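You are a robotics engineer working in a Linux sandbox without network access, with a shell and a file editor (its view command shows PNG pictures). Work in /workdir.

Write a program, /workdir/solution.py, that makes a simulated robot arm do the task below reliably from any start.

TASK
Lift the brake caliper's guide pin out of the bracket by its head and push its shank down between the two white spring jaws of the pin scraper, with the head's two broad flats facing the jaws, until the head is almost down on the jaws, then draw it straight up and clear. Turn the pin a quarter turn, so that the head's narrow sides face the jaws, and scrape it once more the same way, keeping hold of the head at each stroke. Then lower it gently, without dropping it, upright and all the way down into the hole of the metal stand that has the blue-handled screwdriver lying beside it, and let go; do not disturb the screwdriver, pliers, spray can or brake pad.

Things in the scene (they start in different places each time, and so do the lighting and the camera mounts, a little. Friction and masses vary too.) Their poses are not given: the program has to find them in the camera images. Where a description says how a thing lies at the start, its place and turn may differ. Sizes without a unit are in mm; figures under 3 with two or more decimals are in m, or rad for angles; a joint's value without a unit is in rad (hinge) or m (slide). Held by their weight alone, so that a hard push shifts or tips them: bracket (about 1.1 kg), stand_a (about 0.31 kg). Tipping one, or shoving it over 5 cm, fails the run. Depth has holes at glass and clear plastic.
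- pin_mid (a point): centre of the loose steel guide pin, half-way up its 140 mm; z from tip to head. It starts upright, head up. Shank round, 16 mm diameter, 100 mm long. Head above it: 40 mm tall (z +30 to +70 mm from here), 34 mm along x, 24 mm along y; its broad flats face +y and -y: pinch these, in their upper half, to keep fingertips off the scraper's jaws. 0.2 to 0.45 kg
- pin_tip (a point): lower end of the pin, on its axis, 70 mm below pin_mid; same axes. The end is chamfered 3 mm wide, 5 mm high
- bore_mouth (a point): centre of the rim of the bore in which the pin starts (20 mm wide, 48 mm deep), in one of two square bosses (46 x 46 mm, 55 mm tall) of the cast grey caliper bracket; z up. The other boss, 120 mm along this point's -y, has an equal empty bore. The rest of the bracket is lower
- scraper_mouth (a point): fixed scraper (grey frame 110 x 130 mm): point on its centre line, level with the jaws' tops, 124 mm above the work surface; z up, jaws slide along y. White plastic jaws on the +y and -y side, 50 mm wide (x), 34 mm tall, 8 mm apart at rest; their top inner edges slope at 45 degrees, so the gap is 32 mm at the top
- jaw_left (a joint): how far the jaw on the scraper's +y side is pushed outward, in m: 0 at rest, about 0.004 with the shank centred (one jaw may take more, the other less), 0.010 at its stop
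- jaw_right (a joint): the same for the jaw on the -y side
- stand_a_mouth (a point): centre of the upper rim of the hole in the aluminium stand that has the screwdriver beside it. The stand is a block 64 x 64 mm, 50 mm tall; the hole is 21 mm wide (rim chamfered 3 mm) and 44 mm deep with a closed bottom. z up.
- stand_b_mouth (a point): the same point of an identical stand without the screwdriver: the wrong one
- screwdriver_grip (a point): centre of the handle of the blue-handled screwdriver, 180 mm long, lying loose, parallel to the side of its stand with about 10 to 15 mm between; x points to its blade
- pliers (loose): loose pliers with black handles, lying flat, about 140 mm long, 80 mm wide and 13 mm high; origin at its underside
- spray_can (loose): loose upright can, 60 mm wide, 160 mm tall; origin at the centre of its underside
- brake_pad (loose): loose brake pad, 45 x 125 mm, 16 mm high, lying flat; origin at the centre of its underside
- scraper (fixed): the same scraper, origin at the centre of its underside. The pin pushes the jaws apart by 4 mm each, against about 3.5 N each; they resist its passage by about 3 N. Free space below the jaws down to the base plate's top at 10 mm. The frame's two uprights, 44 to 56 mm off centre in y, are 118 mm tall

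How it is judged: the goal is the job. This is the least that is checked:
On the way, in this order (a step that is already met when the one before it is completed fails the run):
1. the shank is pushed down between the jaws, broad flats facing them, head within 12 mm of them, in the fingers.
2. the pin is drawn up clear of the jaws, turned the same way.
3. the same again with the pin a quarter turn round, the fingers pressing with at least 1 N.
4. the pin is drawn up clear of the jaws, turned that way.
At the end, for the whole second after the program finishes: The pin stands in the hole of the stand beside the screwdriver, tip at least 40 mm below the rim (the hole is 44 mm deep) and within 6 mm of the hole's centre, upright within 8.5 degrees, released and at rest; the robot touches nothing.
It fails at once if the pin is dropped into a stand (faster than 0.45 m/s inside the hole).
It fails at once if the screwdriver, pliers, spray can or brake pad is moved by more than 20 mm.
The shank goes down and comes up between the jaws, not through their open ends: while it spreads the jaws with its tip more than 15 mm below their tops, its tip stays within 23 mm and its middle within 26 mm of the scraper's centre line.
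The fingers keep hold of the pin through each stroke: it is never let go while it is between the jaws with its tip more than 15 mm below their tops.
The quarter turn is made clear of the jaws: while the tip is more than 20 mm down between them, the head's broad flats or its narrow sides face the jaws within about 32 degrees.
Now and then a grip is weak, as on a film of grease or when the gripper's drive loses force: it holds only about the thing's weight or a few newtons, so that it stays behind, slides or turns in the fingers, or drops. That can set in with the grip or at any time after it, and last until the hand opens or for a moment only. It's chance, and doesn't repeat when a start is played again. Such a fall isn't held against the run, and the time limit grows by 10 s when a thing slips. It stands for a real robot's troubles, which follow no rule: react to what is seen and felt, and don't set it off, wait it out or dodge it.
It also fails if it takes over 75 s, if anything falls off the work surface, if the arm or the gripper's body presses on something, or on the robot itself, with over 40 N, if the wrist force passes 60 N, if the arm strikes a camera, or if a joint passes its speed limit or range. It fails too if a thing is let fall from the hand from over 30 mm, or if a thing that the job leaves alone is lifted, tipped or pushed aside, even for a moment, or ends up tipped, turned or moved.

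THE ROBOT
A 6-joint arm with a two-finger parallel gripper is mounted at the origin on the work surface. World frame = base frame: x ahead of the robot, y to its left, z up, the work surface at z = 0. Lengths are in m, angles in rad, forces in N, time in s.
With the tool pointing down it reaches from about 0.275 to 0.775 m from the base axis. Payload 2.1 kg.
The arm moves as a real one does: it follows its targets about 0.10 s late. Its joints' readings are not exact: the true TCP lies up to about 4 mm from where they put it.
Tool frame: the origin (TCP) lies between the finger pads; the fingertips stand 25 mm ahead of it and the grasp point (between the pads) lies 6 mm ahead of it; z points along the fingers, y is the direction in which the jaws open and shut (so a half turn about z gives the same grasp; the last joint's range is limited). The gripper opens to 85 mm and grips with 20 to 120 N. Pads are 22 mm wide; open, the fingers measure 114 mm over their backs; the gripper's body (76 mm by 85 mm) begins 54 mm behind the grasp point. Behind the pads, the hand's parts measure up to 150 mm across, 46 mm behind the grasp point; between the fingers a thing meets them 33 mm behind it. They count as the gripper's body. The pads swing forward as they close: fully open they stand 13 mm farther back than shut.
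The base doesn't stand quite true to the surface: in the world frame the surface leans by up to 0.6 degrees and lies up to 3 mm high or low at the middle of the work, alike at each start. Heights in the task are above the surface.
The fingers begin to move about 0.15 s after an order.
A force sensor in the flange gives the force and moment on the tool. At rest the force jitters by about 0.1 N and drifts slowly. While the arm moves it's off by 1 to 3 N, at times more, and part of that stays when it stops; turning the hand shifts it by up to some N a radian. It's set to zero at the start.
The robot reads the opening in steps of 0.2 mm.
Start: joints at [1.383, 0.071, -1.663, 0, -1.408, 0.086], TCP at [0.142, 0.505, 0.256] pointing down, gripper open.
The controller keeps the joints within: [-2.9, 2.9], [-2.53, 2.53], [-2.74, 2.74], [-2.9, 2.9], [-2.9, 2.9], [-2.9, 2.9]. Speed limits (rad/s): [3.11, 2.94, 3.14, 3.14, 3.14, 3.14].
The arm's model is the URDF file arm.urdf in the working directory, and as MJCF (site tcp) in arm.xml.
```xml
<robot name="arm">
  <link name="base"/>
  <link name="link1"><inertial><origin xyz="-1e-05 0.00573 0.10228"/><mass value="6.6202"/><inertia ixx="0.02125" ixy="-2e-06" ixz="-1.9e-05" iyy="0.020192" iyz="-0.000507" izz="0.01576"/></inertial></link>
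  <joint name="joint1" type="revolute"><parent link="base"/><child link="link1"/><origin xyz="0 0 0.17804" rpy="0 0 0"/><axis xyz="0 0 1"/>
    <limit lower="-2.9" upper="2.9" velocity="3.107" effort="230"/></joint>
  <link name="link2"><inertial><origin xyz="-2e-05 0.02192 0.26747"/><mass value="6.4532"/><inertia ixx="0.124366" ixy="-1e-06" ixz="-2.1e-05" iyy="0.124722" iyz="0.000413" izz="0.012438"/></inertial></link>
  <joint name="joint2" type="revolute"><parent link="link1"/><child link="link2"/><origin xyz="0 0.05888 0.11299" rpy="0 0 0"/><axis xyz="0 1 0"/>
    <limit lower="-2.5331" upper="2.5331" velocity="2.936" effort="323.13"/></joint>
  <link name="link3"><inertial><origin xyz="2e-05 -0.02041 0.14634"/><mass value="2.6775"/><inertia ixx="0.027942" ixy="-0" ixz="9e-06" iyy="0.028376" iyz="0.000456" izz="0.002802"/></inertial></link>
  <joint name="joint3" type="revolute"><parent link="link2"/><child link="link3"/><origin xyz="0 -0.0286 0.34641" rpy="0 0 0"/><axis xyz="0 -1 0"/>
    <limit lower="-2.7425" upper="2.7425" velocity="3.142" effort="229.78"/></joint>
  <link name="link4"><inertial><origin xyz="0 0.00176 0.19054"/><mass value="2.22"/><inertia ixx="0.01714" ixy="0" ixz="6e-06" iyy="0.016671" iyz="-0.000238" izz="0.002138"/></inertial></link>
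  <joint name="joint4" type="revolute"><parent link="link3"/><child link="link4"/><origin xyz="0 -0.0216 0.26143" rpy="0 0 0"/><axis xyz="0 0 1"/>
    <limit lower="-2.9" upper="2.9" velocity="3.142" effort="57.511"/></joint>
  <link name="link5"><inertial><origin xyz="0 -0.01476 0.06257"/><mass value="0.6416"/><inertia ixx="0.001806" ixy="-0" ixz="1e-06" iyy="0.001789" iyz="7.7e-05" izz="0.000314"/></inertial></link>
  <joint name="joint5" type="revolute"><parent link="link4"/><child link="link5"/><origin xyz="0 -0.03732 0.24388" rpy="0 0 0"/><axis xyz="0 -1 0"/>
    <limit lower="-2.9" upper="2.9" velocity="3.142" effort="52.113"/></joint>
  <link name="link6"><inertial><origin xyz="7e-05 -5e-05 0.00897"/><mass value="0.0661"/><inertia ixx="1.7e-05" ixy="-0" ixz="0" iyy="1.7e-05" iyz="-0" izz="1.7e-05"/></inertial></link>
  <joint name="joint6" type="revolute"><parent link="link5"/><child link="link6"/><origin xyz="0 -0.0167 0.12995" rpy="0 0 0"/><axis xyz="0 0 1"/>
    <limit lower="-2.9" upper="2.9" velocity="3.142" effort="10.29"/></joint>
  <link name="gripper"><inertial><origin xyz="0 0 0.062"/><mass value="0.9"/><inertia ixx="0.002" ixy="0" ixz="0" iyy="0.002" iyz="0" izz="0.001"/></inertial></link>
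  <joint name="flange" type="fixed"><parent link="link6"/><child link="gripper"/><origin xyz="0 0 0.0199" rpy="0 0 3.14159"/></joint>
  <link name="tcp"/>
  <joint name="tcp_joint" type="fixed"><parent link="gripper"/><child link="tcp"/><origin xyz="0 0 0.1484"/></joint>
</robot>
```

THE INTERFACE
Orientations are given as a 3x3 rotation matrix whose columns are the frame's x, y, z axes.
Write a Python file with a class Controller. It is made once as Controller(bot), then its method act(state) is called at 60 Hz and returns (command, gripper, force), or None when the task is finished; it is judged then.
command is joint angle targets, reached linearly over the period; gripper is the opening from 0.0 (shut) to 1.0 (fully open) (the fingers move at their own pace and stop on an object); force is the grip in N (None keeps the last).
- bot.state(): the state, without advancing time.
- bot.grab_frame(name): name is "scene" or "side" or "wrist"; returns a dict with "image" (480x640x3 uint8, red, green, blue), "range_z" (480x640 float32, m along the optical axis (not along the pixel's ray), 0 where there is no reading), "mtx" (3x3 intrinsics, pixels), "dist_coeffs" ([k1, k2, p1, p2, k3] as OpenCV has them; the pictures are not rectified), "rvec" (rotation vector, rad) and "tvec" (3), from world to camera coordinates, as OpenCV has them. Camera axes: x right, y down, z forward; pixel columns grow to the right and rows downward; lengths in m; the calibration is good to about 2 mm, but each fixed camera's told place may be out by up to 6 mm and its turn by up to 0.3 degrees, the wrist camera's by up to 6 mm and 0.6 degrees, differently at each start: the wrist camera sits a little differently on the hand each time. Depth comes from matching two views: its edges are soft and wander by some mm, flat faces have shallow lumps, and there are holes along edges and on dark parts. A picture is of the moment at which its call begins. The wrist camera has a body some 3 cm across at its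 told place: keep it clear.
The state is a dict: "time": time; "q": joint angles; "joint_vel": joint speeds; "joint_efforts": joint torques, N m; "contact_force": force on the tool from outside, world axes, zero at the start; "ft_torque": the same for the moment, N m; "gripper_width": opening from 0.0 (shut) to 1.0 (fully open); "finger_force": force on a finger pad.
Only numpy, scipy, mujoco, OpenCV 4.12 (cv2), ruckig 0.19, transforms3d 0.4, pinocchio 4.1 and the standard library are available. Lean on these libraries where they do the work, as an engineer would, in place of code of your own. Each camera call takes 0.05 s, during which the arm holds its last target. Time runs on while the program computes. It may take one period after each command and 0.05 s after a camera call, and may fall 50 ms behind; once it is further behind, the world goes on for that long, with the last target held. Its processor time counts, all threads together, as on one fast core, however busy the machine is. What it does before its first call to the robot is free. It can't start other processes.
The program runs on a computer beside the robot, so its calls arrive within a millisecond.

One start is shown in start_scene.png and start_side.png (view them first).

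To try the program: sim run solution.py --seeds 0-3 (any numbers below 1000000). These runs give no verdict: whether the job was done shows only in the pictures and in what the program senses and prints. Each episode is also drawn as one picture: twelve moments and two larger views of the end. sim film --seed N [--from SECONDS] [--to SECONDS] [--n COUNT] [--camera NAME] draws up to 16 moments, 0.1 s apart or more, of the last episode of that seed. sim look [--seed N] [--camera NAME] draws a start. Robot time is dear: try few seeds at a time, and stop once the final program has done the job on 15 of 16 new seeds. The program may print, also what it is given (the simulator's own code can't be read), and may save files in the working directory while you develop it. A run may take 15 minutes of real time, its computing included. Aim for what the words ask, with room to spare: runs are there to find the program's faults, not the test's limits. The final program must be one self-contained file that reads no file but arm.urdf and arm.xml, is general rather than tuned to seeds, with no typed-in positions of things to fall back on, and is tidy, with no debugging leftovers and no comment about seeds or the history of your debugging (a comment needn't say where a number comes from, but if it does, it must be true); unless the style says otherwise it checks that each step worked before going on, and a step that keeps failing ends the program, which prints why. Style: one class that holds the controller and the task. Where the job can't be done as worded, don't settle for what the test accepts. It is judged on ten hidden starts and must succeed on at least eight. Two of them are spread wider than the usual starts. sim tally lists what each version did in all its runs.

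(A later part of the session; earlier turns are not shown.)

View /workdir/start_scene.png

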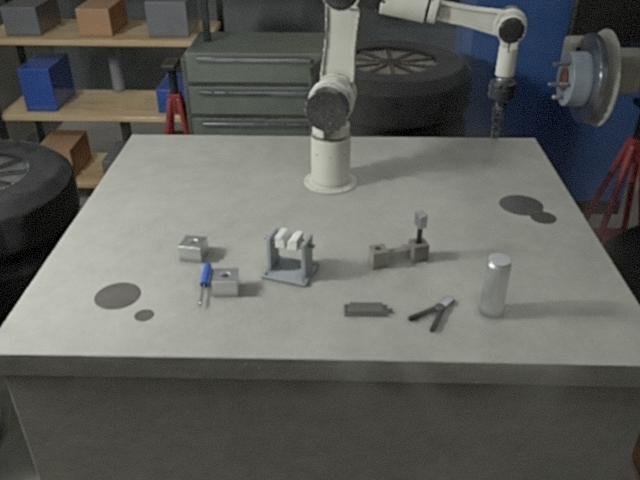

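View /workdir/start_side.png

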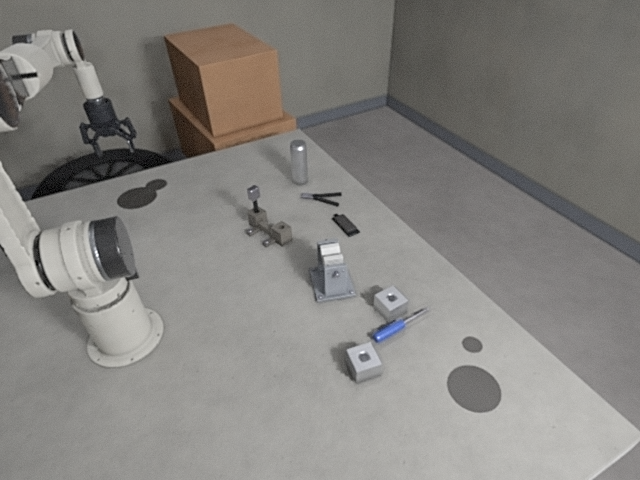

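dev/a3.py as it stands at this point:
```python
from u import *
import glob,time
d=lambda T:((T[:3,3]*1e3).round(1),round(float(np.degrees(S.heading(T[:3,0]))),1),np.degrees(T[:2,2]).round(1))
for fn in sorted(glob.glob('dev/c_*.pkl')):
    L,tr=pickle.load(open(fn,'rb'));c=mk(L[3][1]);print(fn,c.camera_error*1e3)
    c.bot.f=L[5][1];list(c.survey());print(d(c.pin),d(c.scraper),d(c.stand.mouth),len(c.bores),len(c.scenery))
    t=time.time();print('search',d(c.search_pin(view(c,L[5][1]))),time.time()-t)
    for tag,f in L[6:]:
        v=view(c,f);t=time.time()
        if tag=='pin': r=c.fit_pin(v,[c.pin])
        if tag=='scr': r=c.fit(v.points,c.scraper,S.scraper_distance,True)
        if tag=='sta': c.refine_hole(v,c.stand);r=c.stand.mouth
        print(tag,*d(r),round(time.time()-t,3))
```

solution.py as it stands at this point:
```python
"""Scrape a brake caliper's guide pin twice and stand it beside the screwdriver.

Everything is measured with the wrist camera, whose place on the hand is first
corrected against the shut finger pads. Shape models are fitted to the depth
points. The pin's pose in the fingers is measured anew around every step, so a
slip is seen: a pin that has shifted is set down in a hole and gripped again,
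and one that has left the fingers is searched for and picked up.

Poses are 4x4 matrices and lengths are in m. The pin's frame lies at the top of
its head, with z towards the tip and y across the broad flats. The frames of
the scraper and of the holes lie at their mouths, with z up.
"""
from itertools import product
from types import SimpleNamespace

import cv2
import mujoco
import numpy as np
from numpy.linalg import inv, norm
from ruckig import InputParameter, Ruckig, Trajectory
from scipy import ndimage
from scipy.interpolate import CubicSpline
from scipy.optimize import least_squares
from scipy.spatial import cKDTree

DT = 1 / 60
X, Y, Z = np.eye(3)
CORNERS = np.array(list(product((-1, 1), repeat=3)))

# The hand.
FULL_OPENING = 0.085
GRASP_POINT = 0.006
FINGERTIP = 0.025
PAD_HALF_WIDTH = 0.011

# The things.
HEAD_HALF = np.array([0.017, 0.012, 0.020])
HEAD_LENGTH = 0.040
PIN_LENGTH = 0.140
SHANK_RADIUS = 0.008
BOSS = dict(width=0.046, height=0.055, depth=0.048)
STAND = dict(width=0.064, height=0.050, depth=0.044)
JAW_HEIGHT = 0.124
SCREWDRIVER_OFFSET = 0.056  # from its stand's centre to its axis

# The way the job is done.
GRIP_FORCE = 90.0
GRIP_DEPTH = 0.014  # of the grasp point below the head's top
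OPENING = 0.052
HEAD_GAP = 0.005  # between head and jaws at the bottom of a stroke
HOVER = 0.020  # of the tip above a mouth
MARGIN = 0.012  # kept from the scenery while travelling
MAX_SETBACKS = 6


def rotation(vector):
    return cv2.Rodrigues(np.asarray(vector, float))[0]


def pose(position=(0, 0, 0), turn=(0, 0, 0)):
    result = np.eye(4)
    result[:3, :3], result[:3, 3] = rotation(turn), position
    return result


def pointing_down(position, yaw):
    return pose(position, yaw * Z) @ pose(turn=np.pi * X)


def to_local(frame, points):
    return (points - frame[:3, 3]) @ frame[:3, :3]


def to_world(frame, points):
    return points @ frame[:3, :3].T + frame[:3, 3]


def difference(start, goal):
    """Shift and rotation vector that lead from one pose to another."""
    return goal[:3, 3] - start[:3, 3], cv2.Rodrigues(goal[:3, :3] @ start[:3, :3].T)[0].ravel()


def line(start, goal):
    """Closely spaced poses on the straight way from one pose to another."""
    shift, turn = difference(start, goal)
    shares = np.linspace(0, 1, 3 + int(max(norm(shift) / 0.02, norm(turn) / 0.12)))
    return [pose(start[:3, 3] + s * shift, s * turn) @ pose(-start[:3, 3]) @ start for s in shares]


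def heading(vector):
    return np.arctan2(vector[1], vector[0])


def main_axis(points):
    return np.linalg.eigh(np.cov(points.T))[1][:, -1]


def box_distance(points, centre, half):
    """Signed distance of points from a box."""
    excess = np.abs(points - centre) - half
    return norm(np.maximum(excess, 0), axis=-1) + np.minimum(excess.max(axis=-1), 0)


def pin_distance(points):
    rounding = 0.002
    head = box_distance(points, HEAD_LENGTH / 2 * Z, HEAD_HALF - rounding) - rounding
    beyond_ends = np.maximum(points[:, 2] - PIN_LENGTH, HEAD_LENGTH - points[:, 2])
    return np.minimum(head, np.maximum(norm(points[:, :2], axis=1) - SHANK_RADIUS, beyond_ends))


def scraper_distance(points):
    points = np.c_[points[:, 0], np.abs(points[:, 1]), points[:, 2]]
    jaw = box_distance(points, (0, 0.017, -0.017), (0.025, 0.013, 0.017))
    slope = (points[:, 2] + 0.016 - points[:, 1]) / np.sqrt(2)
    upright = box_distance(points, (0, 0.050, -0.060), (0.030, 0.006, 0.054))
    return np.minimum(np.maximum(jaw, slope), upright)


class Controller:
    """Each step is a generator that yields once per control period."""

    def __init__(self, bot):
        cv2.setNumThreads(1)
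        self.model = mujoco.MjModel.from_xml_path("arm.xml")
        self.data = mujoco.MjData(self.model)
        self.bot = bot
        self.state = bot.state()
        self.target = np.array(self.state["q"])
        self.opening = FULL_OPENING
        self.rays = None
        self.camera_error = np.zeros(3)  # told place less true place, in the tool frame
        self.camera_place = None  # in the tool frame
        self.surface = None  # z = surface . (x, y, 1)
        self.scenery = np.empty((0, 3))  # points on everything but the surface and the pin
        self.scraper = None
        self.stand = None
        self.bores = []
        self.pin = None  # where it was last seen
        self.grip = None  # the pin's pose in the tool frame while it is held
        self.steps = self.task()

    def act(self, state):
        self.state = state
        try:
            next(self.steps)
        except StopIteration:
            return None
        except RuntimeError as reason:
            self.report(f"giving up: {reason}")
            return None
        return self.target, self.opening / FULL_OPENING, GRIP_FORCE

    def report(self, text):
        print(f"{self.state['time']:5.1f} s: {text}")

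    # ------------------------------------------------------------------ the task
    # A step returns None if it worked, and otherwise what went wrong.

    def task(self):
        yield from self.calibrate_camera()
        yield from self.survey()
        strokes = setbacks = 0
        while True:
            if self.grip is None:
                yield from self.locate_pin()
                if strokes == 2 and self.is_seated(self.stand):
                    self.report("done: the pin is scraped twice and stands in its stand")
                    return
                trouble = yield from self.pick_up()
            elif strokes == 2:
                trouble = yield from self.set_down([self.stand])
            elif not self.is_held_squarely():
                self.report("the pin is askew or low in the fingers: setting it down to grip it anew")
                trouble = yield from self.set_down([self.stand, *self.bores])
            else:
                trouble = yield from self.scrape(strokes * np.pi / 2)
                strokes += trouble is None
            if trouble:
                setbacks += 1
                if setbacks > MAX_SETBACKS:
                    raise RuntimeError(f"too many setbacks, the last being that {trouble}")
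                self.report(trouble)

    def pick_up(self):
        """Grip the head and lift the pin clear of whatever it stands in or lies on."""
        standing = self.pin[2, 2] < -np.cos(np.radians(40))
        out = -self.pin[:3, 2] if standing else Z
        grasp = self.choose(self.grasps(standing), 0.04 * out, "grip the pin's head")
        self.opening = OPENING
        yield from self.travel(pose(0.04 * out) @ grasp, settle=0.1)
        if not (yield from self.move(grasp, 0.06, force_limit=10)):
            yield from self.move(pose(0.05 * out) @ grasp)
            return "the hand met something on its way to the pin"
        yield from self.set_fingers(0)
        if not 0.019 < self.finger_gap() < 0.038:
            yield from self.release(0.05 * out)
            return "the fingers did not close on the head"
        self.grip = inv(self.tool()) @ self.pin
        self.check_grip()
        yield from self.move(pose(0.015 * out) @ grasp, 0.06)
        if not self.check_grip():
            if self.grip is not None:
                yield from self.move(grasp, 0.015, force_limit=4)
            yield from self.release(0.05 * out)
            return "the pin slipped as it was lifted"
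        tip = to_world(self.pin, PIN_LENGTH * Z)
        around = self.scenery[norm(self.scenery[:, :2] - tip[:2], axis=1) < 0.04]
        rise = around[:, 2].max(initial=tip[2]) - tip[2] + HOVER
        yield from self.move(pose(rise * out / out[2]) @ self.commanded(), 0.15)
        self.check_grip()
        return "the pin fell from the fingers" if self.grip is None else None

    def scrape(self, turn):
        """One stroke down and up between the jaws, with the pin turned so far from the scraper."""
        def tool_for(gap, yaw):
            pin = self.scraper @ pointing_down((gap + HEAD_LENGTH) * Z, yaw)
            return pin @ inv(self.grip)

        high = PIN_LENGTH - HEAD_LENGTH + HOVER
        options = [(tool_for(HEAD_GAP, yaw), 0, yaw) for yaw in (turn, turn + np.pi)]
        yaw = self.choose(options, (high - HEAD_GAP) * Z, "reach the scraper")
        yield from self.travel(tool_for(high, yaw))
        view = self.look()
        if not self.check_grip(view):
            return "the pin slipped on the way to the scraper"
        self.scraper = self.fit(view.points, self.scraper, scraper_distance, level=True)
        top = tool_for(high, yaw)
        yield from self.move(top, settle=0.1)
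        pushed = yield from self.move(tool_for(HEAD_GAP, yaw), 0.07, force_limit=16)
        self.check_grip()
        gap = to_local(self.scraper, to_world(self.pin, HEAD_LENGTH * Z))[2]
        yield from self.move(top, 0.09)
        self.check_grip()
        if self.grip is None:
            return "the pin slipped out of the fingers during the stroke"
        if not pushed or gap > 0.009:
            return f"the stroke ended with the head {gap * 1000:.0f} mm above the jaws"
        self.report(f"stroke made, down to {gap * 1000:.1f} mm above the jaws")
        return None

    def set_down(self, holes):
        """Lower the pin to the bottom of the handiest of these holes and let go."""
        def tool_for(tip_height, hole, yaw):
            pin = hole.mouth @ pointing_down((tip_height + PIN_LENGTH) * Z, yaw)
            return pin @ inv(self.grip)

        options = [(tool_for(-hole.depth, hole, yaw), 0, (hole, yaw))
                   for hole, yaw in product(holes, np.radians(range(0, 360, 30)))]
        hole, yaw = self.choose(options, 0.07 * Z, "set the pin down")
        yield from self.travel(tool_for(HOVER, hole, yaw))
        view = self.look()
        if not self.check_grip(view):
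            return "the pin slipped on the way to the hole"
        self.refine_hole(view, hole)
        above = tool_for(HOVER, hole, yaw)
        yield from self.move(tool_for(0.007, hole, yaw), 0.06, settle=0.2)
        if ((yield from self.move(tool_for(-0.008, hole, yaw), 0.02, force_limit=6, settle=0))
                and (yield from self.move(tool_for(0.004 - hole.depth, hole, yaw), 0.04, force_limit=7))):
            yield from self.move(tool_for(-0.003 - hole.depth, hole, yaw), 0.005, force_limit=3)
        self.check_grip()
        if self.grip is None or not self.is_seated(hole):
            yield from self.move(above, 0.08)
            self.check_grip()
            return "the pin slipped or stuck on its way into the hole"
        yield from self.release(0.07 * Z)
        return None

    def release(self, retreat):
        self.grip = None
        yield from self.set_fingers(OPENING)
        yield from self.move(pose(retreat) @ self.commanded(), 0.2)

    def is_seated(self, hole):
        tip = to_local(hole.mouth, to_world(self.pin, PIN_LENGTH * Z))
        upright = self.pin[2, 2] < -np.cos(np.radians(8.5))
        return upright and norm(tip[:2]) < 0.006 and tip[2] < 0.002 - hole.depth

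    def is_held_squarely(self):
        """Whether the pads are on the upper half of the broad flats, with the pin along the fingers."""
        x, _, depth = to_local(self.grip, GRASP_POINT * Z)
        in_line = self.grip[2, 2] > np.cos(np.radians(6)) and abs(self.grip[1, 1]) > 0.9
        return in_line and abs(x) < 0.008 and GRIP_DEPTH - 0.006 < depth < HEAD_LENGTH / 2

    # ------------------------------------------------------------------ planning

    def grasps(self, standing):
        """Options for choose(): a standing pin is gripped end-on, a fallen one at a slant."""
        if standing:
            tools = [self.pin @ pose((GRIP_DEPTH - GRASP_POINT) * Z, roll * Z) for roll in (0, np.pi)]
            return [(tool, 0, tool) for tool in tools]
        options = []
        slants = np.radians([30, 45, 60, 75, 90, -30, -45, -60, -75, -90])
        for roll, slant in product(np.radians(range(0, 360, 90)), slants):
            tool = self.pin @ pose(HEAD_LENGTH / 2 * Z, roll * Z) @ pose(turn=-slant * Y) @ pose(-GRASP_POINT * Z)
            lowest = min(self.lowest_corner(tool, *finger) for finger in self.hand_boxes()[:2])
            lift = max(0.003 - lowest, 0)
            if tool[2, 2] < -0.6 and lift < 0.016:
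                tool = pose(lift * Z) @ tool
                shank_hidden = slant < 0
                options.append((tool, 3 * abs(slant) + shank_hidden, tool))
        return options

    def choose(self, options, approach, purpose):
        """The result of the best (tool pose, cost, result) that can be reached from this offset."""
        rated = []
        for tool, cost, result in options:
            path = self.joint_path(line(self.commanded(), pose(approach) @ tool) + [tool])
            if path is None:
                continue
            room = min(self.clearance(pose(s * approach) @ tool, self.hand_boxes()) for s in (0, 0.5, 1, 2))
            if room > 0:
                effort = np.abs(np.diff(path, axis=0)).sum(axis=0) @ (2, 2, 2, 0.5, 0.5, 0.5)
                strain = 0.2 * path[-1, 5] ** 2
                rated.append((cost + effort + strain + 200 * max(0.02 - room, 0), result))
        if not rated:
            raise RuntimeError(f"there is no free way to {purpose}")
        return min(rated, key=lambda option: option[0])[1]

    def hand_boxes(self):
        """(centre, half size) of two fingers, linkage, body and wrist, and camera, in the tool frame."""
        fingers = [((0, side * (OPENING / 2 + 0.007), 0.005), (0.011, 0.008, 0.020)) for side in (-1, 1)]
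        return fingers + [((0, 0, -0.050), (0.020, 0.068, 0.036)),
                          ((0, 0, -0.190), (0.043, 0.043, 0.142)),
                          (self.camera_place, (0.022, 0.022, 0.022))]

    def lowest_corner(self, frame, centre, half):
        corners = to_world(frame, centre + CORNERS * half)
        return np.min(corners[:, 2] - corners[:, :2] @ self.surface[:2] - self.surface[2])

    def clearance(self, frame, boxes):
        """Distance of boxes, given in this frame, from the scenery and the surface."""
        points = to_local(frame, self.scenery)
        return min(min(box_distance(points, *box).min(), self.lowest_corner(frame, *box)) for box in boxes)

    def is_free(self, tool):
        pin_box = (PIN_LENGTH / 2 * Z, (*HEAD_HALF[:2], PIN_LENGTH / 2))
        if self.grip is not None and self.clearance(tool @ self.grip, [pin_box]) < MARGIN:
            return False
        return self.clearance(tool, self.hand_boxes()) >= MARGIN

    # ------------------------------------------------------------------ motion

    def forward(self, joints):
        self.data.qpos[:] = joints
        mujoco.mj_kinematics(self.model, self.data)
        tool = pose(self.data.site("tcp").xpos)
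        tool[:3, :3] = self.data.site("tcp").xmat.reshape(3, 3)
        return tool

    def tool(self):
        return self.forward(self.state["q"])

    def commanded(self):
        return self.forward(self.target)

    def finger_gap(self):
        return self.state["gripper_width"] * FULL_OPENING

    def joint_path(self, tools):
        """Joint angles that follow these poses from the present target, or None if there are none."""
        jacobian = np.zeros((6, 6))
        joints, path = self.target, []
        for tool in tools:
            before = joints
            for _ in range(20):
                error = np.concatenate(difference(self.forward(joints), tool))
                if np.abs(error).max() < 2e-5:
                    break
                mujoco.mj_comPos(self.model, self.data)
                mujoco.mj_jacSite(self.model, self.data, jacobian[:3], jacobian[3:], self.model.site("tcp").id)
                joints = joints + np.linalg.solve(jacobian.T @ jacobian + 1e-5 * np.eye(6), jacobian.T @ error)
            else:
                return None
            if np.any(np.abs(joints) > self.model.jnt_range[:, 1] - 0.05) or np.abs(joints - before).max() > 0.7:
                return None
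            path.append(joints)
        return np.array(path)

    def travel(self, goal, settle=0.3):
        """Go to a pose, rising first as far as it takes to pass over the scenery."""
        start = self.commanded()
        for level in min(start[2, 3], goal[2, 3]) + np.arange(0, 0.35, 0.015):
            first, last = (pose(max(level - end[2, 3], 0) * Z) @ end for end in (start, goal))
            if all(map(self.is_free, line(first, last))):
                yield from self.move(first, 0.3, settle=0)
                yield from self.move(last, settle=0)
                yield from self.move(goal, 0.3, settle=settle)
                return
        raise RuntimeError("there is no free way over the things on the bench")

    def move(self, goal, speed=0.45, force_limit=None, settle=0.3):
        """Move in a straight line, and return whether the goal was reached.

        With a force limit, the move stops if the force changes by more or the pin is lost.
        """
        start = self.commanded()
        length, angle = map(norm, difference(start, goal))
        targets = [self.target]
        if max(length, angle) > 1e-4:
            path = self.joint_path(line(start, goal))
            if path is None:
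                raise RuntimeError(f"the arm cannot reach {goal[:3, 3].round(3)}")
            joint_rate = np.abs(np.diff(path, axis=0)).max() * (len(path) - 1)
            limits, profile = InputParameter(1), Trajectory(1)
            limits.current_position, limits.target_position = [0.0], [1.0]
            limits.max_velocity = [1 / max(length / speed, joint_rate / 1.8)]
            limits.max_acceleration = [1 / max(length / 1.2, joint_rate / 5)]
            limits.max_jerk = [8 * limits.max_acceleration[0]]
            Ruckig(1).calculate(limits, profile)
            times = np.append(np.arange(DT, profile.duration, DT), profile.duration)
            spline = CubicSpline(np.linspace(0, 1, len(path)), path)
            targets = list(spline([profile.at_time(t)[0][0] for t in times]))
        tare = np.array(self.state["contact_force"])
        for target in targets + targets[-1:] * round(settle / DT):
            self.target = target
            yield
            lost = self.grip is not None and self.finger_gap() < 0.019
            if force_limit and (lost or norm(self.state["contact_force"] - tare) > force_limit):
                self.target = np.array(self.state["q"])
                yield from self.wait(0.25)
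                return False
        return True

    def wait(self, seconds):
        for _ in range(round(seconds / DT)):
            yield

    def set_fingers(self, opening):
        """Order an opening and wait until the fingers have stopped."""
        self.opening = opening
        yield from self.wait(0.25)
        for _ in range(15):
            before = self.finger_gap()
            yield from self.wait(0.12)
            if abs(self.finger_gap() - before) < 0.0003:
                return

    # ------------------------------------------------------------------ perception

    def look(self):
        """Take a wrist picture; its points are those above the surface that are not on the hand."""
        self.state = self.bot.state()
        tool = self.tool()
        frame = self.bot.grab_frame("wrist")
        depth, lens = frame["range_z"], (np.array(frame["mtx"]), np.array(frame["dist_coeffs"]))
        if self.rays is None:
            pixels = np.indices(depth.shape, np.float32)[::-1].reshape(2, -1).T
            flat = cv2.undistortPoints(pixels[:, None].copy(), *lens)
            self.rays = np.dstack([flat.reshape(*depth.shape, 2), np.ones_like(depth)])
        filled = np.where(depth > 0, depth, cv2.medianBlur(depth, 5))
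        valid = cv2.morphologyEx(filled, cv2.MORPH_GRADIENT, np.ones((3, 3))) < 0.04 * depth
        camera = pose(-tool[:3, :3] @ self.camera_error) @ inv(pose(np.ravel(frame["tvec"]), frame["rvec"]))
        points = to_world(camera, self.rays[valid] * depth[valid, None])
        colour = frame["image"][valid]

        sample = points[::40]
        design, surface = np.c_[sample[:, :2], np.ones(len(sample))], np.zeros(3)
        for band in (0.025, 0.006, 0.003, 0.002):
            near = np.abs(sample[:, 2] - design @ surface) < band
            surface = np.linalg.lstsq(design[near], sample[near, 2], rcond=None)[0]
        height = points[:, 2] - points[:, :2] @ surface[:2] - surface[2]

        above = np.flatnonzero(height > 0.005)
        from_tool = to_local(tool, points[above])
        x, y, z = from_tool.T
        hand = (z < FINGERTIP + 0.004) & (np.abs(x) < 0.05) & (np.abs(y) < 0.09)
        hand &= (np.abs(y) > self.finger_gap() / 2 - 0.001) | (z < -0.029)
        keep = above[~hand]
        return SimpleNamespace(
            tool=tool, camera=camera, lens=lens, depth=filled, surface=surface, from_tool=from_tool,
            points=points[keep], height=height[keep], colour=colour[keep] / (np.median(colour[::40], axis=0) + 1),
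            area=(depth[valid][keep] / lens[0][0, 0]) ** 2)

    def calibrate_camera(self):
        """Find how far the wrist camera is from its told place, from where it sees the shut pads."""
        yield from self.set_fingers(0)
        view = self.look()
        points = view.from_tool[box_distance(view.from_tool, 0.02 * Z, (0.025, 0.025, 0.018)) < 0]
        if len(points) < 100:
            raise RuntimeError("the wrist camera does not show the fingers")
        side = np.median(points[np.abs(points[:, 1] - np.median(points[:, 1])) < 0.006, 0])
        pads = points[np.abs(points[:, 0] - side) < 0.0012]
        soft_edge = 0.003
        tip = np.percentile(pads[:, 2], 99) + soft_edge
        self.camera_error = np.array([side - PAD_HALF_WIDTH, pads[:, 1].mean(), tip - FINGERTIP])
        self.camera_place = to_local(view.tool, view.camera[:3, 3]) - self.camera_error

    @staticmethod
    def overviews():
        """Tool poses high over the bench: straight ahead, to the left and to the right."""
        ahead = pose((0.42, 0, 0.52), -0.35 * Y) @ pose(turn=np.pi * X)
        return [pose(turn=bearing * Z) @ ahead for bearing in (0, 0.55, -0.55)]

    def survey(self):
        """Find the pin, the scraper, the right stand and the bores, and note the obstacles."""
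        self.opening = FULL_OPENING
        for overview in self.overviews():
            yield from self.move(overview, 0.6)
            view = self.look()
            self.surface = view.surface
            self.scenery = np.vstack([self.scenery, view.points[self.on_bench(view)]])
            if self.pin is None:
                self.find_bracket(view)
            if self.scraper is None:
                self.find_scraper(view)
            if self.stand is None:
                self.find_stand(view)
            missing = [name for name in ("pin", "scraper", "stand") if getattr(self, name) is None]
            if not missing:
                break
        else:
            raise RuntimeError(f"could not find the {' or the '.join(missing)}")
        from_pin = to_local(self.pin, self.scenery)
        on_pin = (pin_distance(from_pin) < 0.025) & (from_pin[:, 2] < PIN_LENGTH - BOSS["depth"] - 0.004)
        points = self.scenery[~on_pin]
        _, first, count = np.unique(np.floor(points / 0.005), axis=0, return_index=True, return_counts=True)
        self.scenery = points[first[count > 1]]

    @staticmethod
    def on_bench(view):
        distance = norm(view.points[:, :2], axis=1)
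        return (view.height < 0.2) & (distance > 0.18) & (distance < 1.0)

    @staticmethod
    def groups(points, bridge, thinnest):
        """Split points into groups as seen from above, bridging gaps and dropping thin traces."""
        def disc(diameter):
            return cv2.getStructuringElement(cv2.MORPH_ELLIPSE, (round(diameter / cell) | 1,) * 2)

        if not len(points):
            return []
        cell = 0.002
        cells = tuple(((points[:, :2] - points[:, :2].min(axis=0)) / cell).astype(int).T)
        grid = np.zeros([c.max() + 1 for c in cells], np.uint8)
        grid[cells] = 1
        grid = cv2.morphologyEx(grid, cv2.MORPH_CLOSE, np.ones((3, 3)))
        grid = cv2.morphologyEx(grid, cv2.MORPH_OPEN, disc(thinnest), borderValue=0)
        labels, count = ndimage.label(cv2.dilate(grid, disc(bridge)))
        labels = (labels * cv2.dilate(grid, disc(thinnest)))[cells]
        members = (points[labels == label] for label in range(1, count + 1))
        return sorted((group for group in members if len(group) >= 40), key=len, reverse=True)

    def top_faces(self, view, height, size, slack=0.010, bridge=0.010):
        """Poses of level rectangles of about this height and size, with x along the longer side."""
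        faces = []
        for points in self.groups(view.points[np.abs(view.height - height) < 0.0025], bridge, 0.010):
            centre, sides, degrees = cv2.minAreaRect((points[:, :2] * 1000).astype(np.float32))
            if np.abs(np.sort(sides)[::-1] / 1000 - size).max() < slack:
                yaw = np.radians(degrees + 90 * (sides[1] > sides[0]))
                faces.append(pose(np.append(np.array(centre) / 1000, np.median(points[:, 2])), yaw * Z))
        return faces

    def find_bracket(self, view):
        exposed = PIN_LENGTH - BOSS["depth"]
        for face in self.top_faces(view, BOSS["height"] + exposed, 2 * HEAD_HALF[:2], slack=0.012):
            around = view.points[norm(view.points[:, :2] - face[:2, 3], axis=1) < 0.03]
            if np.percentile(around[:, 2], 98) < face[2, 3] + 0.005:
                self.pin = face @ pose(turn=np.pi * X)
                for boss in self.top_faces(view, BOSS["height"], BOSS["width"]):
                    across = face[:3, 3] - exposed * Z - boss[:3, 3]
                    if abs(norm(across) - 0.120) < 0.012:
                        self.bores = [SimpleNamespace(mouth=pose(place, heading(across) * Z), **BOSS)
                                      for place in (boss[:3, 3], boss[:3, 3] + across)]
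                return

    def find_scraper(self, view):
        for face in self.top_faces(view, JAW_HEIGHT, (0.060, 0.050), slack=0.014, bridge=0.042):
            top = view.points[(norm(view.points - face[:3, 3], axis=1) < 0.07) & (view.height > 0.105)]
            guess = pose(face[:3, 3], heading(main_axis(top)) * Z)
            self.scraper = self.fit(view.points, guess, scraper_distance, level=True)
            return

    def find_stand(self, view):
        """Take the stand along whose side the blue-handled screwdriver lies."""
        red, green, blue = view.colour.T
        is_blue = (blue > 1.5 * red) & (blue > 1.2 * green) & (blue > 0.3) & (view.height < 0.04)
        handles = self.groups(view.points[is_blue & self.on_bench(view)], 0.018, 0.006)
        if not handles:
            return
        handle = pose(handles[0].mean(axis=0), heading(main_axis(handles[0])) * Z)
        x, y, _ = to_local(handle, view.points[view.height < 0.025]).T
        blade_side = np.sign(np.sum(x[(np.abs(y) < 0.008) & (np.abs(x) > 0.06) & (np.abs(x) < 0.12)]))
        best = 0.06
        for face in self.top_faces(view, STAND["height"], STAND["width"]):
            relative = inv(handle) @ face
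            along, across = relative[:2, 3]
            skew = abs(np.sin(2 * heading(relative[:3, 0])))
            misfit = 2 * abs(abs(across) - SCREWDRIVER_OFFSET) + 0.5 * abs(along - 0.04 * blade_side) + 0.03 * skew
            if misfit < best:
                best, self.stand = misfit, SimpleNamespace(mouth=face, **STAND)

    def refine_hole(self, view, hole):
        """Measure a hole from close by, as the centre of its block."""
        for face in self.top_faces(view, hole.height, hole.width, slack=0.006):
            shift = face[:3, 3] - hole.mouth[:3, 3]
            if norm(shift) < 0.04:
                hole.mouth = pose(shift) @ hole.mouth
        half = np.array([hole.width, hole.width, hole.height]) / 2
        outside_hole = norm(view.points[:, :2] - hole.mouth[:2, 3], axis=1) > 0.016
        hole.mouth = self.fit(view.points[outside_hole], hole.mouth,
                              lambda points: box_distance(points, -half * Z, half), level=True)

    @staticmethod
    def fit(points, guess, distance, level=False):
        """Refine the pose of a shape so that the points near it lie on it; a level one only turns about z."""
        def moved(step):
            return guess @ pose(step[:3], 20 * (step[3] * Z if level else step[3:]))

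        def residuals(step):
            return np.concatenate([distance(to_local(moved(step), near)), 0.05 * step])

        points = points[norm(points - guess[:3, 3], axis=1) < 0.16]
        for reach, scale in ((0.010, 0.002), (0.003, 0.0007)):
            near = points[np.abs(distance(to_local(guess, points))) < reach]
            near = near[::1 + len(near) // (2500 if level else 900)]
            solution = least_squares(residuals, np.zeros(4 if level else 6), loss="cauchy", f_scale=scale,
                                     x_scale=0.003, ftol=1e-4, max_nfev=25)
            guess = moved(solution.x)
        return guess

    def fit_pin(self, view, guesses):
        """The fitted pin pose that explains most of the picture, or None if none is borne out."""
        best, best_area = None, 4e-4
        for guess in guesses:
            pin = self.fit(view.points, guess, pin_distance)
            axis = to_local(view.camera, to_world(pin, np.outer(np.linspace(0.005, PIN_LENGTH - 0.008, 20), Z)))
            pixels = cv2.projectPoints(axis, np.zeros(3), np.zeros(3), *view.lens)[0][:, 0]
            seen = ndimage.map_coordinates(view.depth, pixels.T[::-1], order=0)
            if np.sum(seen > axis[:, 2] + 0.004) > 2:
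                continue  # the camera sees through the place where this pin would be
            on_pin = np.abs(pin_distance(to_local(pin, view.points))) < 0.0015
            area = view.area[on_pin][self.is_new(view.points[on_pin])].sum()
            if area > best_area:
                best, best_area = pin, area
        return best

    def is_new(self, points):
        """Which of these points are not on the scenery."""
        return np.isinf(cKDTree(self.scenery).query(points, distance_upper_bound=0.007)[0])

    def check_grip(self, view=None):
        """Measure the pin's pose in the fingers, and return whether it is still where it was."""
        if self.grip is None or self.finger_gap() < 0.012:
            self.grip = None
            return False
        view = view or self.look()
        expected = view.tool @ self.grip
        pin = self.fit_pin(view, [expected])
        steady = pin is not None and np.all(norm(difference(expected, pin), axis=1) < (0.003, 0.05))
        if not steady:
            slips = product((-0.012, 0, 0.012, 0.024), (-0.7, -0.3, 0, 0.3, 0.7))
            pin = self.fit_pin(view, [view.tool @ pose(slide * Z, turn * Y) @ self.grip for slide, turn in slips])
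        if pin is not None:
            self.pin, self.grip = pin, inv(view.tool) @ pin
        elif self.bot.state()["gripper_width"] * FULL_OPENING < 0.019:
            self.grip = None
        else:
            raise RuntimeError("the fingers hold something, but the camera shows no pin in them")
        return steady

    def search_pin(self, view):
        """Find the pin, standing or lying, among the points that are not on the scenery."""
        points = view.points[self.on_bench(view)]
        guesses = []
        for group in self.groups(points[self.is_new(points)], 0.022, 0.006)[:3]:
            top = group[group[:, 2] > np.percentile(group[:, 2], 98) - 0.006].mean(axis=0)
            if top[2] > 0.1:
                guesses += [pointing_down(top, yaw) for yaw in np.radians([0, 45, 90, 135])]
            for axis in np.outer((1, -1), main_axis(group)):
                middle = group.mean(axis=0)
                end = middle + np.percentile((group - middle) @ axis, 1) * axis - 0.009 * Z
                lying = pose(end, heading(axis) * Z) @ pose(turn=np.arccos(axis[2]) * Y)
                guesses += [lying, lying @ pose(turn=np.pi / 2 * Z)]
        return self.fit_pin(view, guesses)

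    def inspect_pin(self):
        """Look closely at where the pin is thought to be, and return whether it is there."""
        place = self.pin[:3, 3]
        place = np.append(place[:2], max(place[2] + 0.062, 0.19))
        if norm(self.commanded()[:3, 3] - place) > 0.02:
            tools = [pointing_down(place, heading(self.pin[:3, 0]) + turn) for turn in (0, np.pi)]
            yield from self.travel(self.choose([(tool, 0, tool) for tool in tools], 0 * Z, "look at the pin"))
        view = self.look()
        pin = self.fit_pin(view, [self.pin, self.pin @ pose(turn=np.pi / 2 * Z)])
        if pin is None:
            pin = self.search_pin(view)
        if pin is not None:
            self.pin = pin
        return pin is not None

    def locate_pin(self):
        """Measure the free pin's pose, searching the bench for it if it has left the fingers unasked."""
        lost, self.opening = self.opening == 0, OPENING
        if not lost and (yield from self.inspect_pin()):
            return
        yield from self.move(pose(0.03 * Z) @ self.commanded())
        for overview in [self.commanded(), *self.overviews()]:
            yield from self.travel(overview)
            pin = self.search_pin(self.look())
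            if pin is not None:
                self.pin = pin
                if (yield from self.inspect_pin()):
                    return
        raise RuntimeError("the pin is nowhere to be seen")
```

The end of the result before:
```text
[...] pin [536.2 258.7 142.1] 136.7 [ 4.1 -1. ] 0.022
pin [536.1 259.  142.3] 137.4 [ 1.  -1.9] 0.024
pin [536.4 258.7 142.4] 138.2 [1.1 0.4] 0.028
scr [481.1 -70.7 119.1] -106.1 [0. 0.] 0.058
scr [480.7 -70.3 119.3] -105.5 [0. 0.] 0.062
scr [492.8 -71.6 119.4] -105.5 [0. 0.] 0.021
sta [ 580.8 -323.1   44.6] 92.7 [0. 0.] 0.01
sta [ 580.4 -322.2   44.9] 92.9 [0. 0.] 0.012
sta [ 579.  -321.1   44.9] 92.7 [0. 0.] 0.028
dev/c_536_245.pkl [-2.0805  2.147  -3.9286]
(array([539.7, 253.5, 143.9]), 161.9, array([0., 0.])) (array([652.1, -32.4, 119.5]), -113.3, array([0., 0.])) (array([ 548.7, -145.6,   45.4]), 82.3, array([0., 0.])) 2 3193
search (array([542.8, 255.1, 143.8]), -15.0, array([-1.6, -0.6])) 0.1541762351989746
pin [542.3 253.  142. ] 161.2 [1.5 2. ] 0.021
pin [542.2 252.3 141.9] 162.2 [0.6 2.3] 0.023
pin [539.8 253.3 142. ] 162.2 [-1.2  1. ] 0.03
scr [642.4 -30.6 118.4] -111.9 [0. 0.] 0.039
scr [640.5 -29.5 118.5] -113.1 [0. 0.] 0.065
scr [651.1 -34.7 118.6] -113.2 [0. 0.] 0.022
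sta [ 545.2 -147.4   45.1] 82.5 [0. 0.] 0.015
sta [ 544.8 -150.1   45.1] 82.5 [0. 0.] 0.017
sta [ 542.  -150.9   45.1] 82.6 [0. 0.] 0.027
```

```bash
cd /workdir; python3 - <<'E'
s=open('solution.py').read()
s=s.replace("guess = pose(face[:3, 3], heading(main_axis(top)) * Z)","guess = pose(face[:3, 3], (heading(main_axis(top)) + np.pi / 2) * Z)")
a=s.index("        faces = []\n");b=s.index("    def find_bracket")
s=s[:a]+'''        def middle(along, across):
            strips = np.floor((across - across.min()) / 0.004).astype(int)
            lows, highs, _, _ = ndimage.extrema(along, strips, np.unique(strips))
            return (np.median(lows) + np.median(highs)) / 2

        faces = []
        for points in self.groups(view.points[np.abs(view.height - height) < 0.0025], bridge, 0.010):
            _, sides, degrees = cv2.minAreaRect((points[:, :2] * 1000).astype(np.float32))
            if np.abs(np.sort(sides)[::-1] / 1000 - size).max() < slack:
                face = pose(np.median(points, axis=0), np.radians(degrees + 90 * (sides[1] > sides[0])) * Z)
                x, y, _ = to_local(face, points).T
                faces.append(face @ pose((middle(x, y), middle(y, x), 0)))
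        return faces

'''+s[b:]
a=s.index('        """Measure a hole from close by');b=s.index("    @staticmethod\n    def fit(")
s=s[:a]+'''        """Measure a hole from close by, as the centre of its block, and return whether it was seen."""
        for face in self.top_faces(view, hole.height, hole.width):
            if norm(face[:3, 3] - hole.mouth[:3, 3]) < 0.05:
                hole.mouth[:3, 3] = face[:3, 3]
                return True
        return False

'''+s[b:]
s=s.replace("        self.refine_hole(view, hole)\n","        if not self.refine_hole(view, hole):\n            return \"the hole is not to be seen under the pin\"\n")
s=s.replace('''        best, best_area = None, 4e-4
        for guess in guesses:
            pin = self.fit(view.points, guess, pin_distance)
''','''        new = self.is_new(view.points)
        points, areas = view.points[new], view.area[new]
        best, best_area = None, 4e-4
        for guess in guesses:
            pin = self.fit(points, guess, pin_distance)
''').replace('''            on_pin = np.abs(pin_distance(to_local(pin, view.points))) < 0.0015
            area = view.area[on_pin][self.is_new(view.points[on_pin])].sum()
''','''            area = areas[np.abs(pin_distance(to_local(pin, points))) < 0.0015].sum()
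''')
open('solution.py','w').write(s)
E
python3 dev/a3.py
```

```text
dev/c_494_370.pkl [ 1.6493  0.5862 -4.0773]
(array([495.5, 376.5, 143.7]), 169.4, array([0., 0.])) (array([648.4,  50.6, 119.3]), 1.3, array([0., 0.])) (array([ 544.3, -311.9,   45.4]), 100.5, array([0., 0.])) 2 3454
search (array([498.2, 377.7, 143.7]), 167.7, array([-1.6,  1.4])) 0.16753625869750977
pin [497.4 375.7 142.6] 169.1 [-0.1  1.9] 0.021
pin [496.8 376.1 142.7] 169.9 [0.1 1.2] 0.02
pin [495.5 377.2 142.7] 169.7 [-0.1 -0.1] 0.018
scr [651.9  49.1 118.6] 1.1 [0. 0.] 0.027
scr [647.7  48.8 118.7] 0.9 [0. 0.] 0.022
scr [645.7  48.1 118.6] 1.0 [0. 0.] 0.026
sta [ 541.3 -314.1   45.4] 100.5 [0. 0.] 0.003
sta [ 541.2 -314.    45.5] 100.5 [0. 0.] 0.003
sta [ 539.6 -314.3   45.5] 100.5 [0. 0.] 0.004
dev/c_523_261.pkl [2.011  0.1821 2.8726]
(array([531.8, 263.4, 141.4]), 132.3, array([0., 0.])) (array([694.9,   6.1, 118.2]), 179.2, array([0., 0.])) (array([ 434.3, -222.8,   46.5]), 86.1, array([0., 0.])) 2 3259
search (array([532.2, 266.9, 141.4]), -51.6, array([-0.8, -0.6])) 0.1471865177154541
pin [532.  265.7 141.9] 131.3 [1.4 3. ] 0.02
pin [532.2 265.6 142. ] 129.4 [0.3 2.2] 0.023
pin [532.8 265.2 141.9] 131.3 [0.4 0.6] 0.023
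scr [696.9   4.9 117.6] 178.9 [0. 0.] 0.019
scr [696.1   4.9 117.7] 179.3 [0. 0.] 0.027
scr [691.3   4.7 117.7] 179.5 [0. 0.] 0.028
sta [ 429.5 -223.7   45.6] 86.1 [0. 0.] 0.003
sta [ 429.1 -223.1   45.8] 86.1 [0. 0.] 0.003
sta [ 428.6 -222.8   45.8] 86.1 [0. 0.] 0.004
dev/c_524_235.pkl [-1.2149 -3.4527 -2.6128]
(array([527.6, 241.5, 142.2]), 176.6, array([0., 0.])) (array([689. ,  17.2, 118.7]), -176.9, array([0., 0.])) (array([ 437.8, -240.1,   46.6]), 89.9, array([0., 0.])) 2 3521
search (array([530.5, 243.4, 142.2]), -1.8, array([-1.4, -0.1])) 0.12889742851257324
pin [528.7 242.4 142.2] 177.6 [-0.6  0.2] 0.022
pin [528.2 241.7 142.4] 177.7 [-0.1  1.2] 0.025
pin [529.1 242.5 142.4] 177.9 [-0.8  0.3] 0.022
scr [692.1  16.1 118. ] -178.1 [0. 0.] 0.021
scr [687.5  16.  118. ] -177.7 [0. 0.] 0.028
scr [689.3  15.5 118. ] -177.9 [0. 0.] 0.031
sta [ 435.  -240.5   45.9] 89.9 [0. 0.] 0.002
sta [ 434.1 -240.6   46.1] 89.9 [0. 0.] 0.002
sta [ 433.3 -240.7   46.1] 89.9 [0. 0.] 0.004
dev/c_534_256.pkl [-3.5386  1.2702 -0.4871]
(array([538.7, 254.3, 140.8]), 133.8, array([0., 0.])) (array([484.4, -73. , 120. ]), -15.8, array([0., 0.])) (array([ 582.6, -323.5,   46.7]), 92.7, array([0., 0.])) 2 3131
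search (array([539.3, 257.5, 140.9]), -47.5, array([-1.1,  0.6])) 0.13284778594970703
pin [536.4 258.5 142.2] 137.3 [1.6 1.6] 0.021
pin [536.4 258.5 142.4] 137.7 [-0.4  0.1] 0.026
pin [536.6 258.9 142.4] 137.9 [ 0.2 -0.1] 0.023
scr [485.9 -73.2 119.2] -16.1 [0. 0.] 0.025
scr [485.  -72.8 119.4] -16.0 [0. 0.] 0.022
scr [482.5 -70.9 119.5] -16.4 [0. 0.] 0.024
sta [ 581.3 -322.5   44.5] 92.7 [0. 0.] 0.002
sta [ 580.9 -322.    44.8] 92.7 [0. 0.] 0.002
sta [ 580.5 -320.5   44.9] 92.7 [0. 0.] 0.004
dev/c_536_245.pkl [-2.0805  2.147  -3.9286]
(array([539.8, 253. , 143.9]), 161.9, array([0., 0.])) (array([647.3, -29.4, 119.1]), -22.1, array([0., 0.])) (array([ 548.6, -145.9,   45.4]), 82.3, array([0., 0.])) 2 3193
search (array([542.8, 255. , 143.8]), -15.0, array([-1.6, -0.2])) 0.12654900550842285
pin [542.5 252.8 142. ] 161.5 [0.8 3.9] 0.027
pin [542.2 252.2 142. ] 162.0 [0.4 2.9] 0.024
pin [542.6 252.5 142. ] 161.7 [-0.5  0.2] 0.02
scr [649.1 -33.1 118.6] -22.4 [0. 0.] 0.024
scr [648.  -33.6 118.6] -22.4 [0. 0.] 0.024
scr [640.7 -31.8 118.2] -22.4 [0. 0.] 0.027
sta [ 546.1 -149.6   45. ] 82.3 [0. 0.] 0.003
sta [ 545.8 -150.1   45.1] 82.3 [0. 0.] 0.003
sta [ 543.8 -150.2   45. ] 82.3 [0. 0.] 0.002
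```

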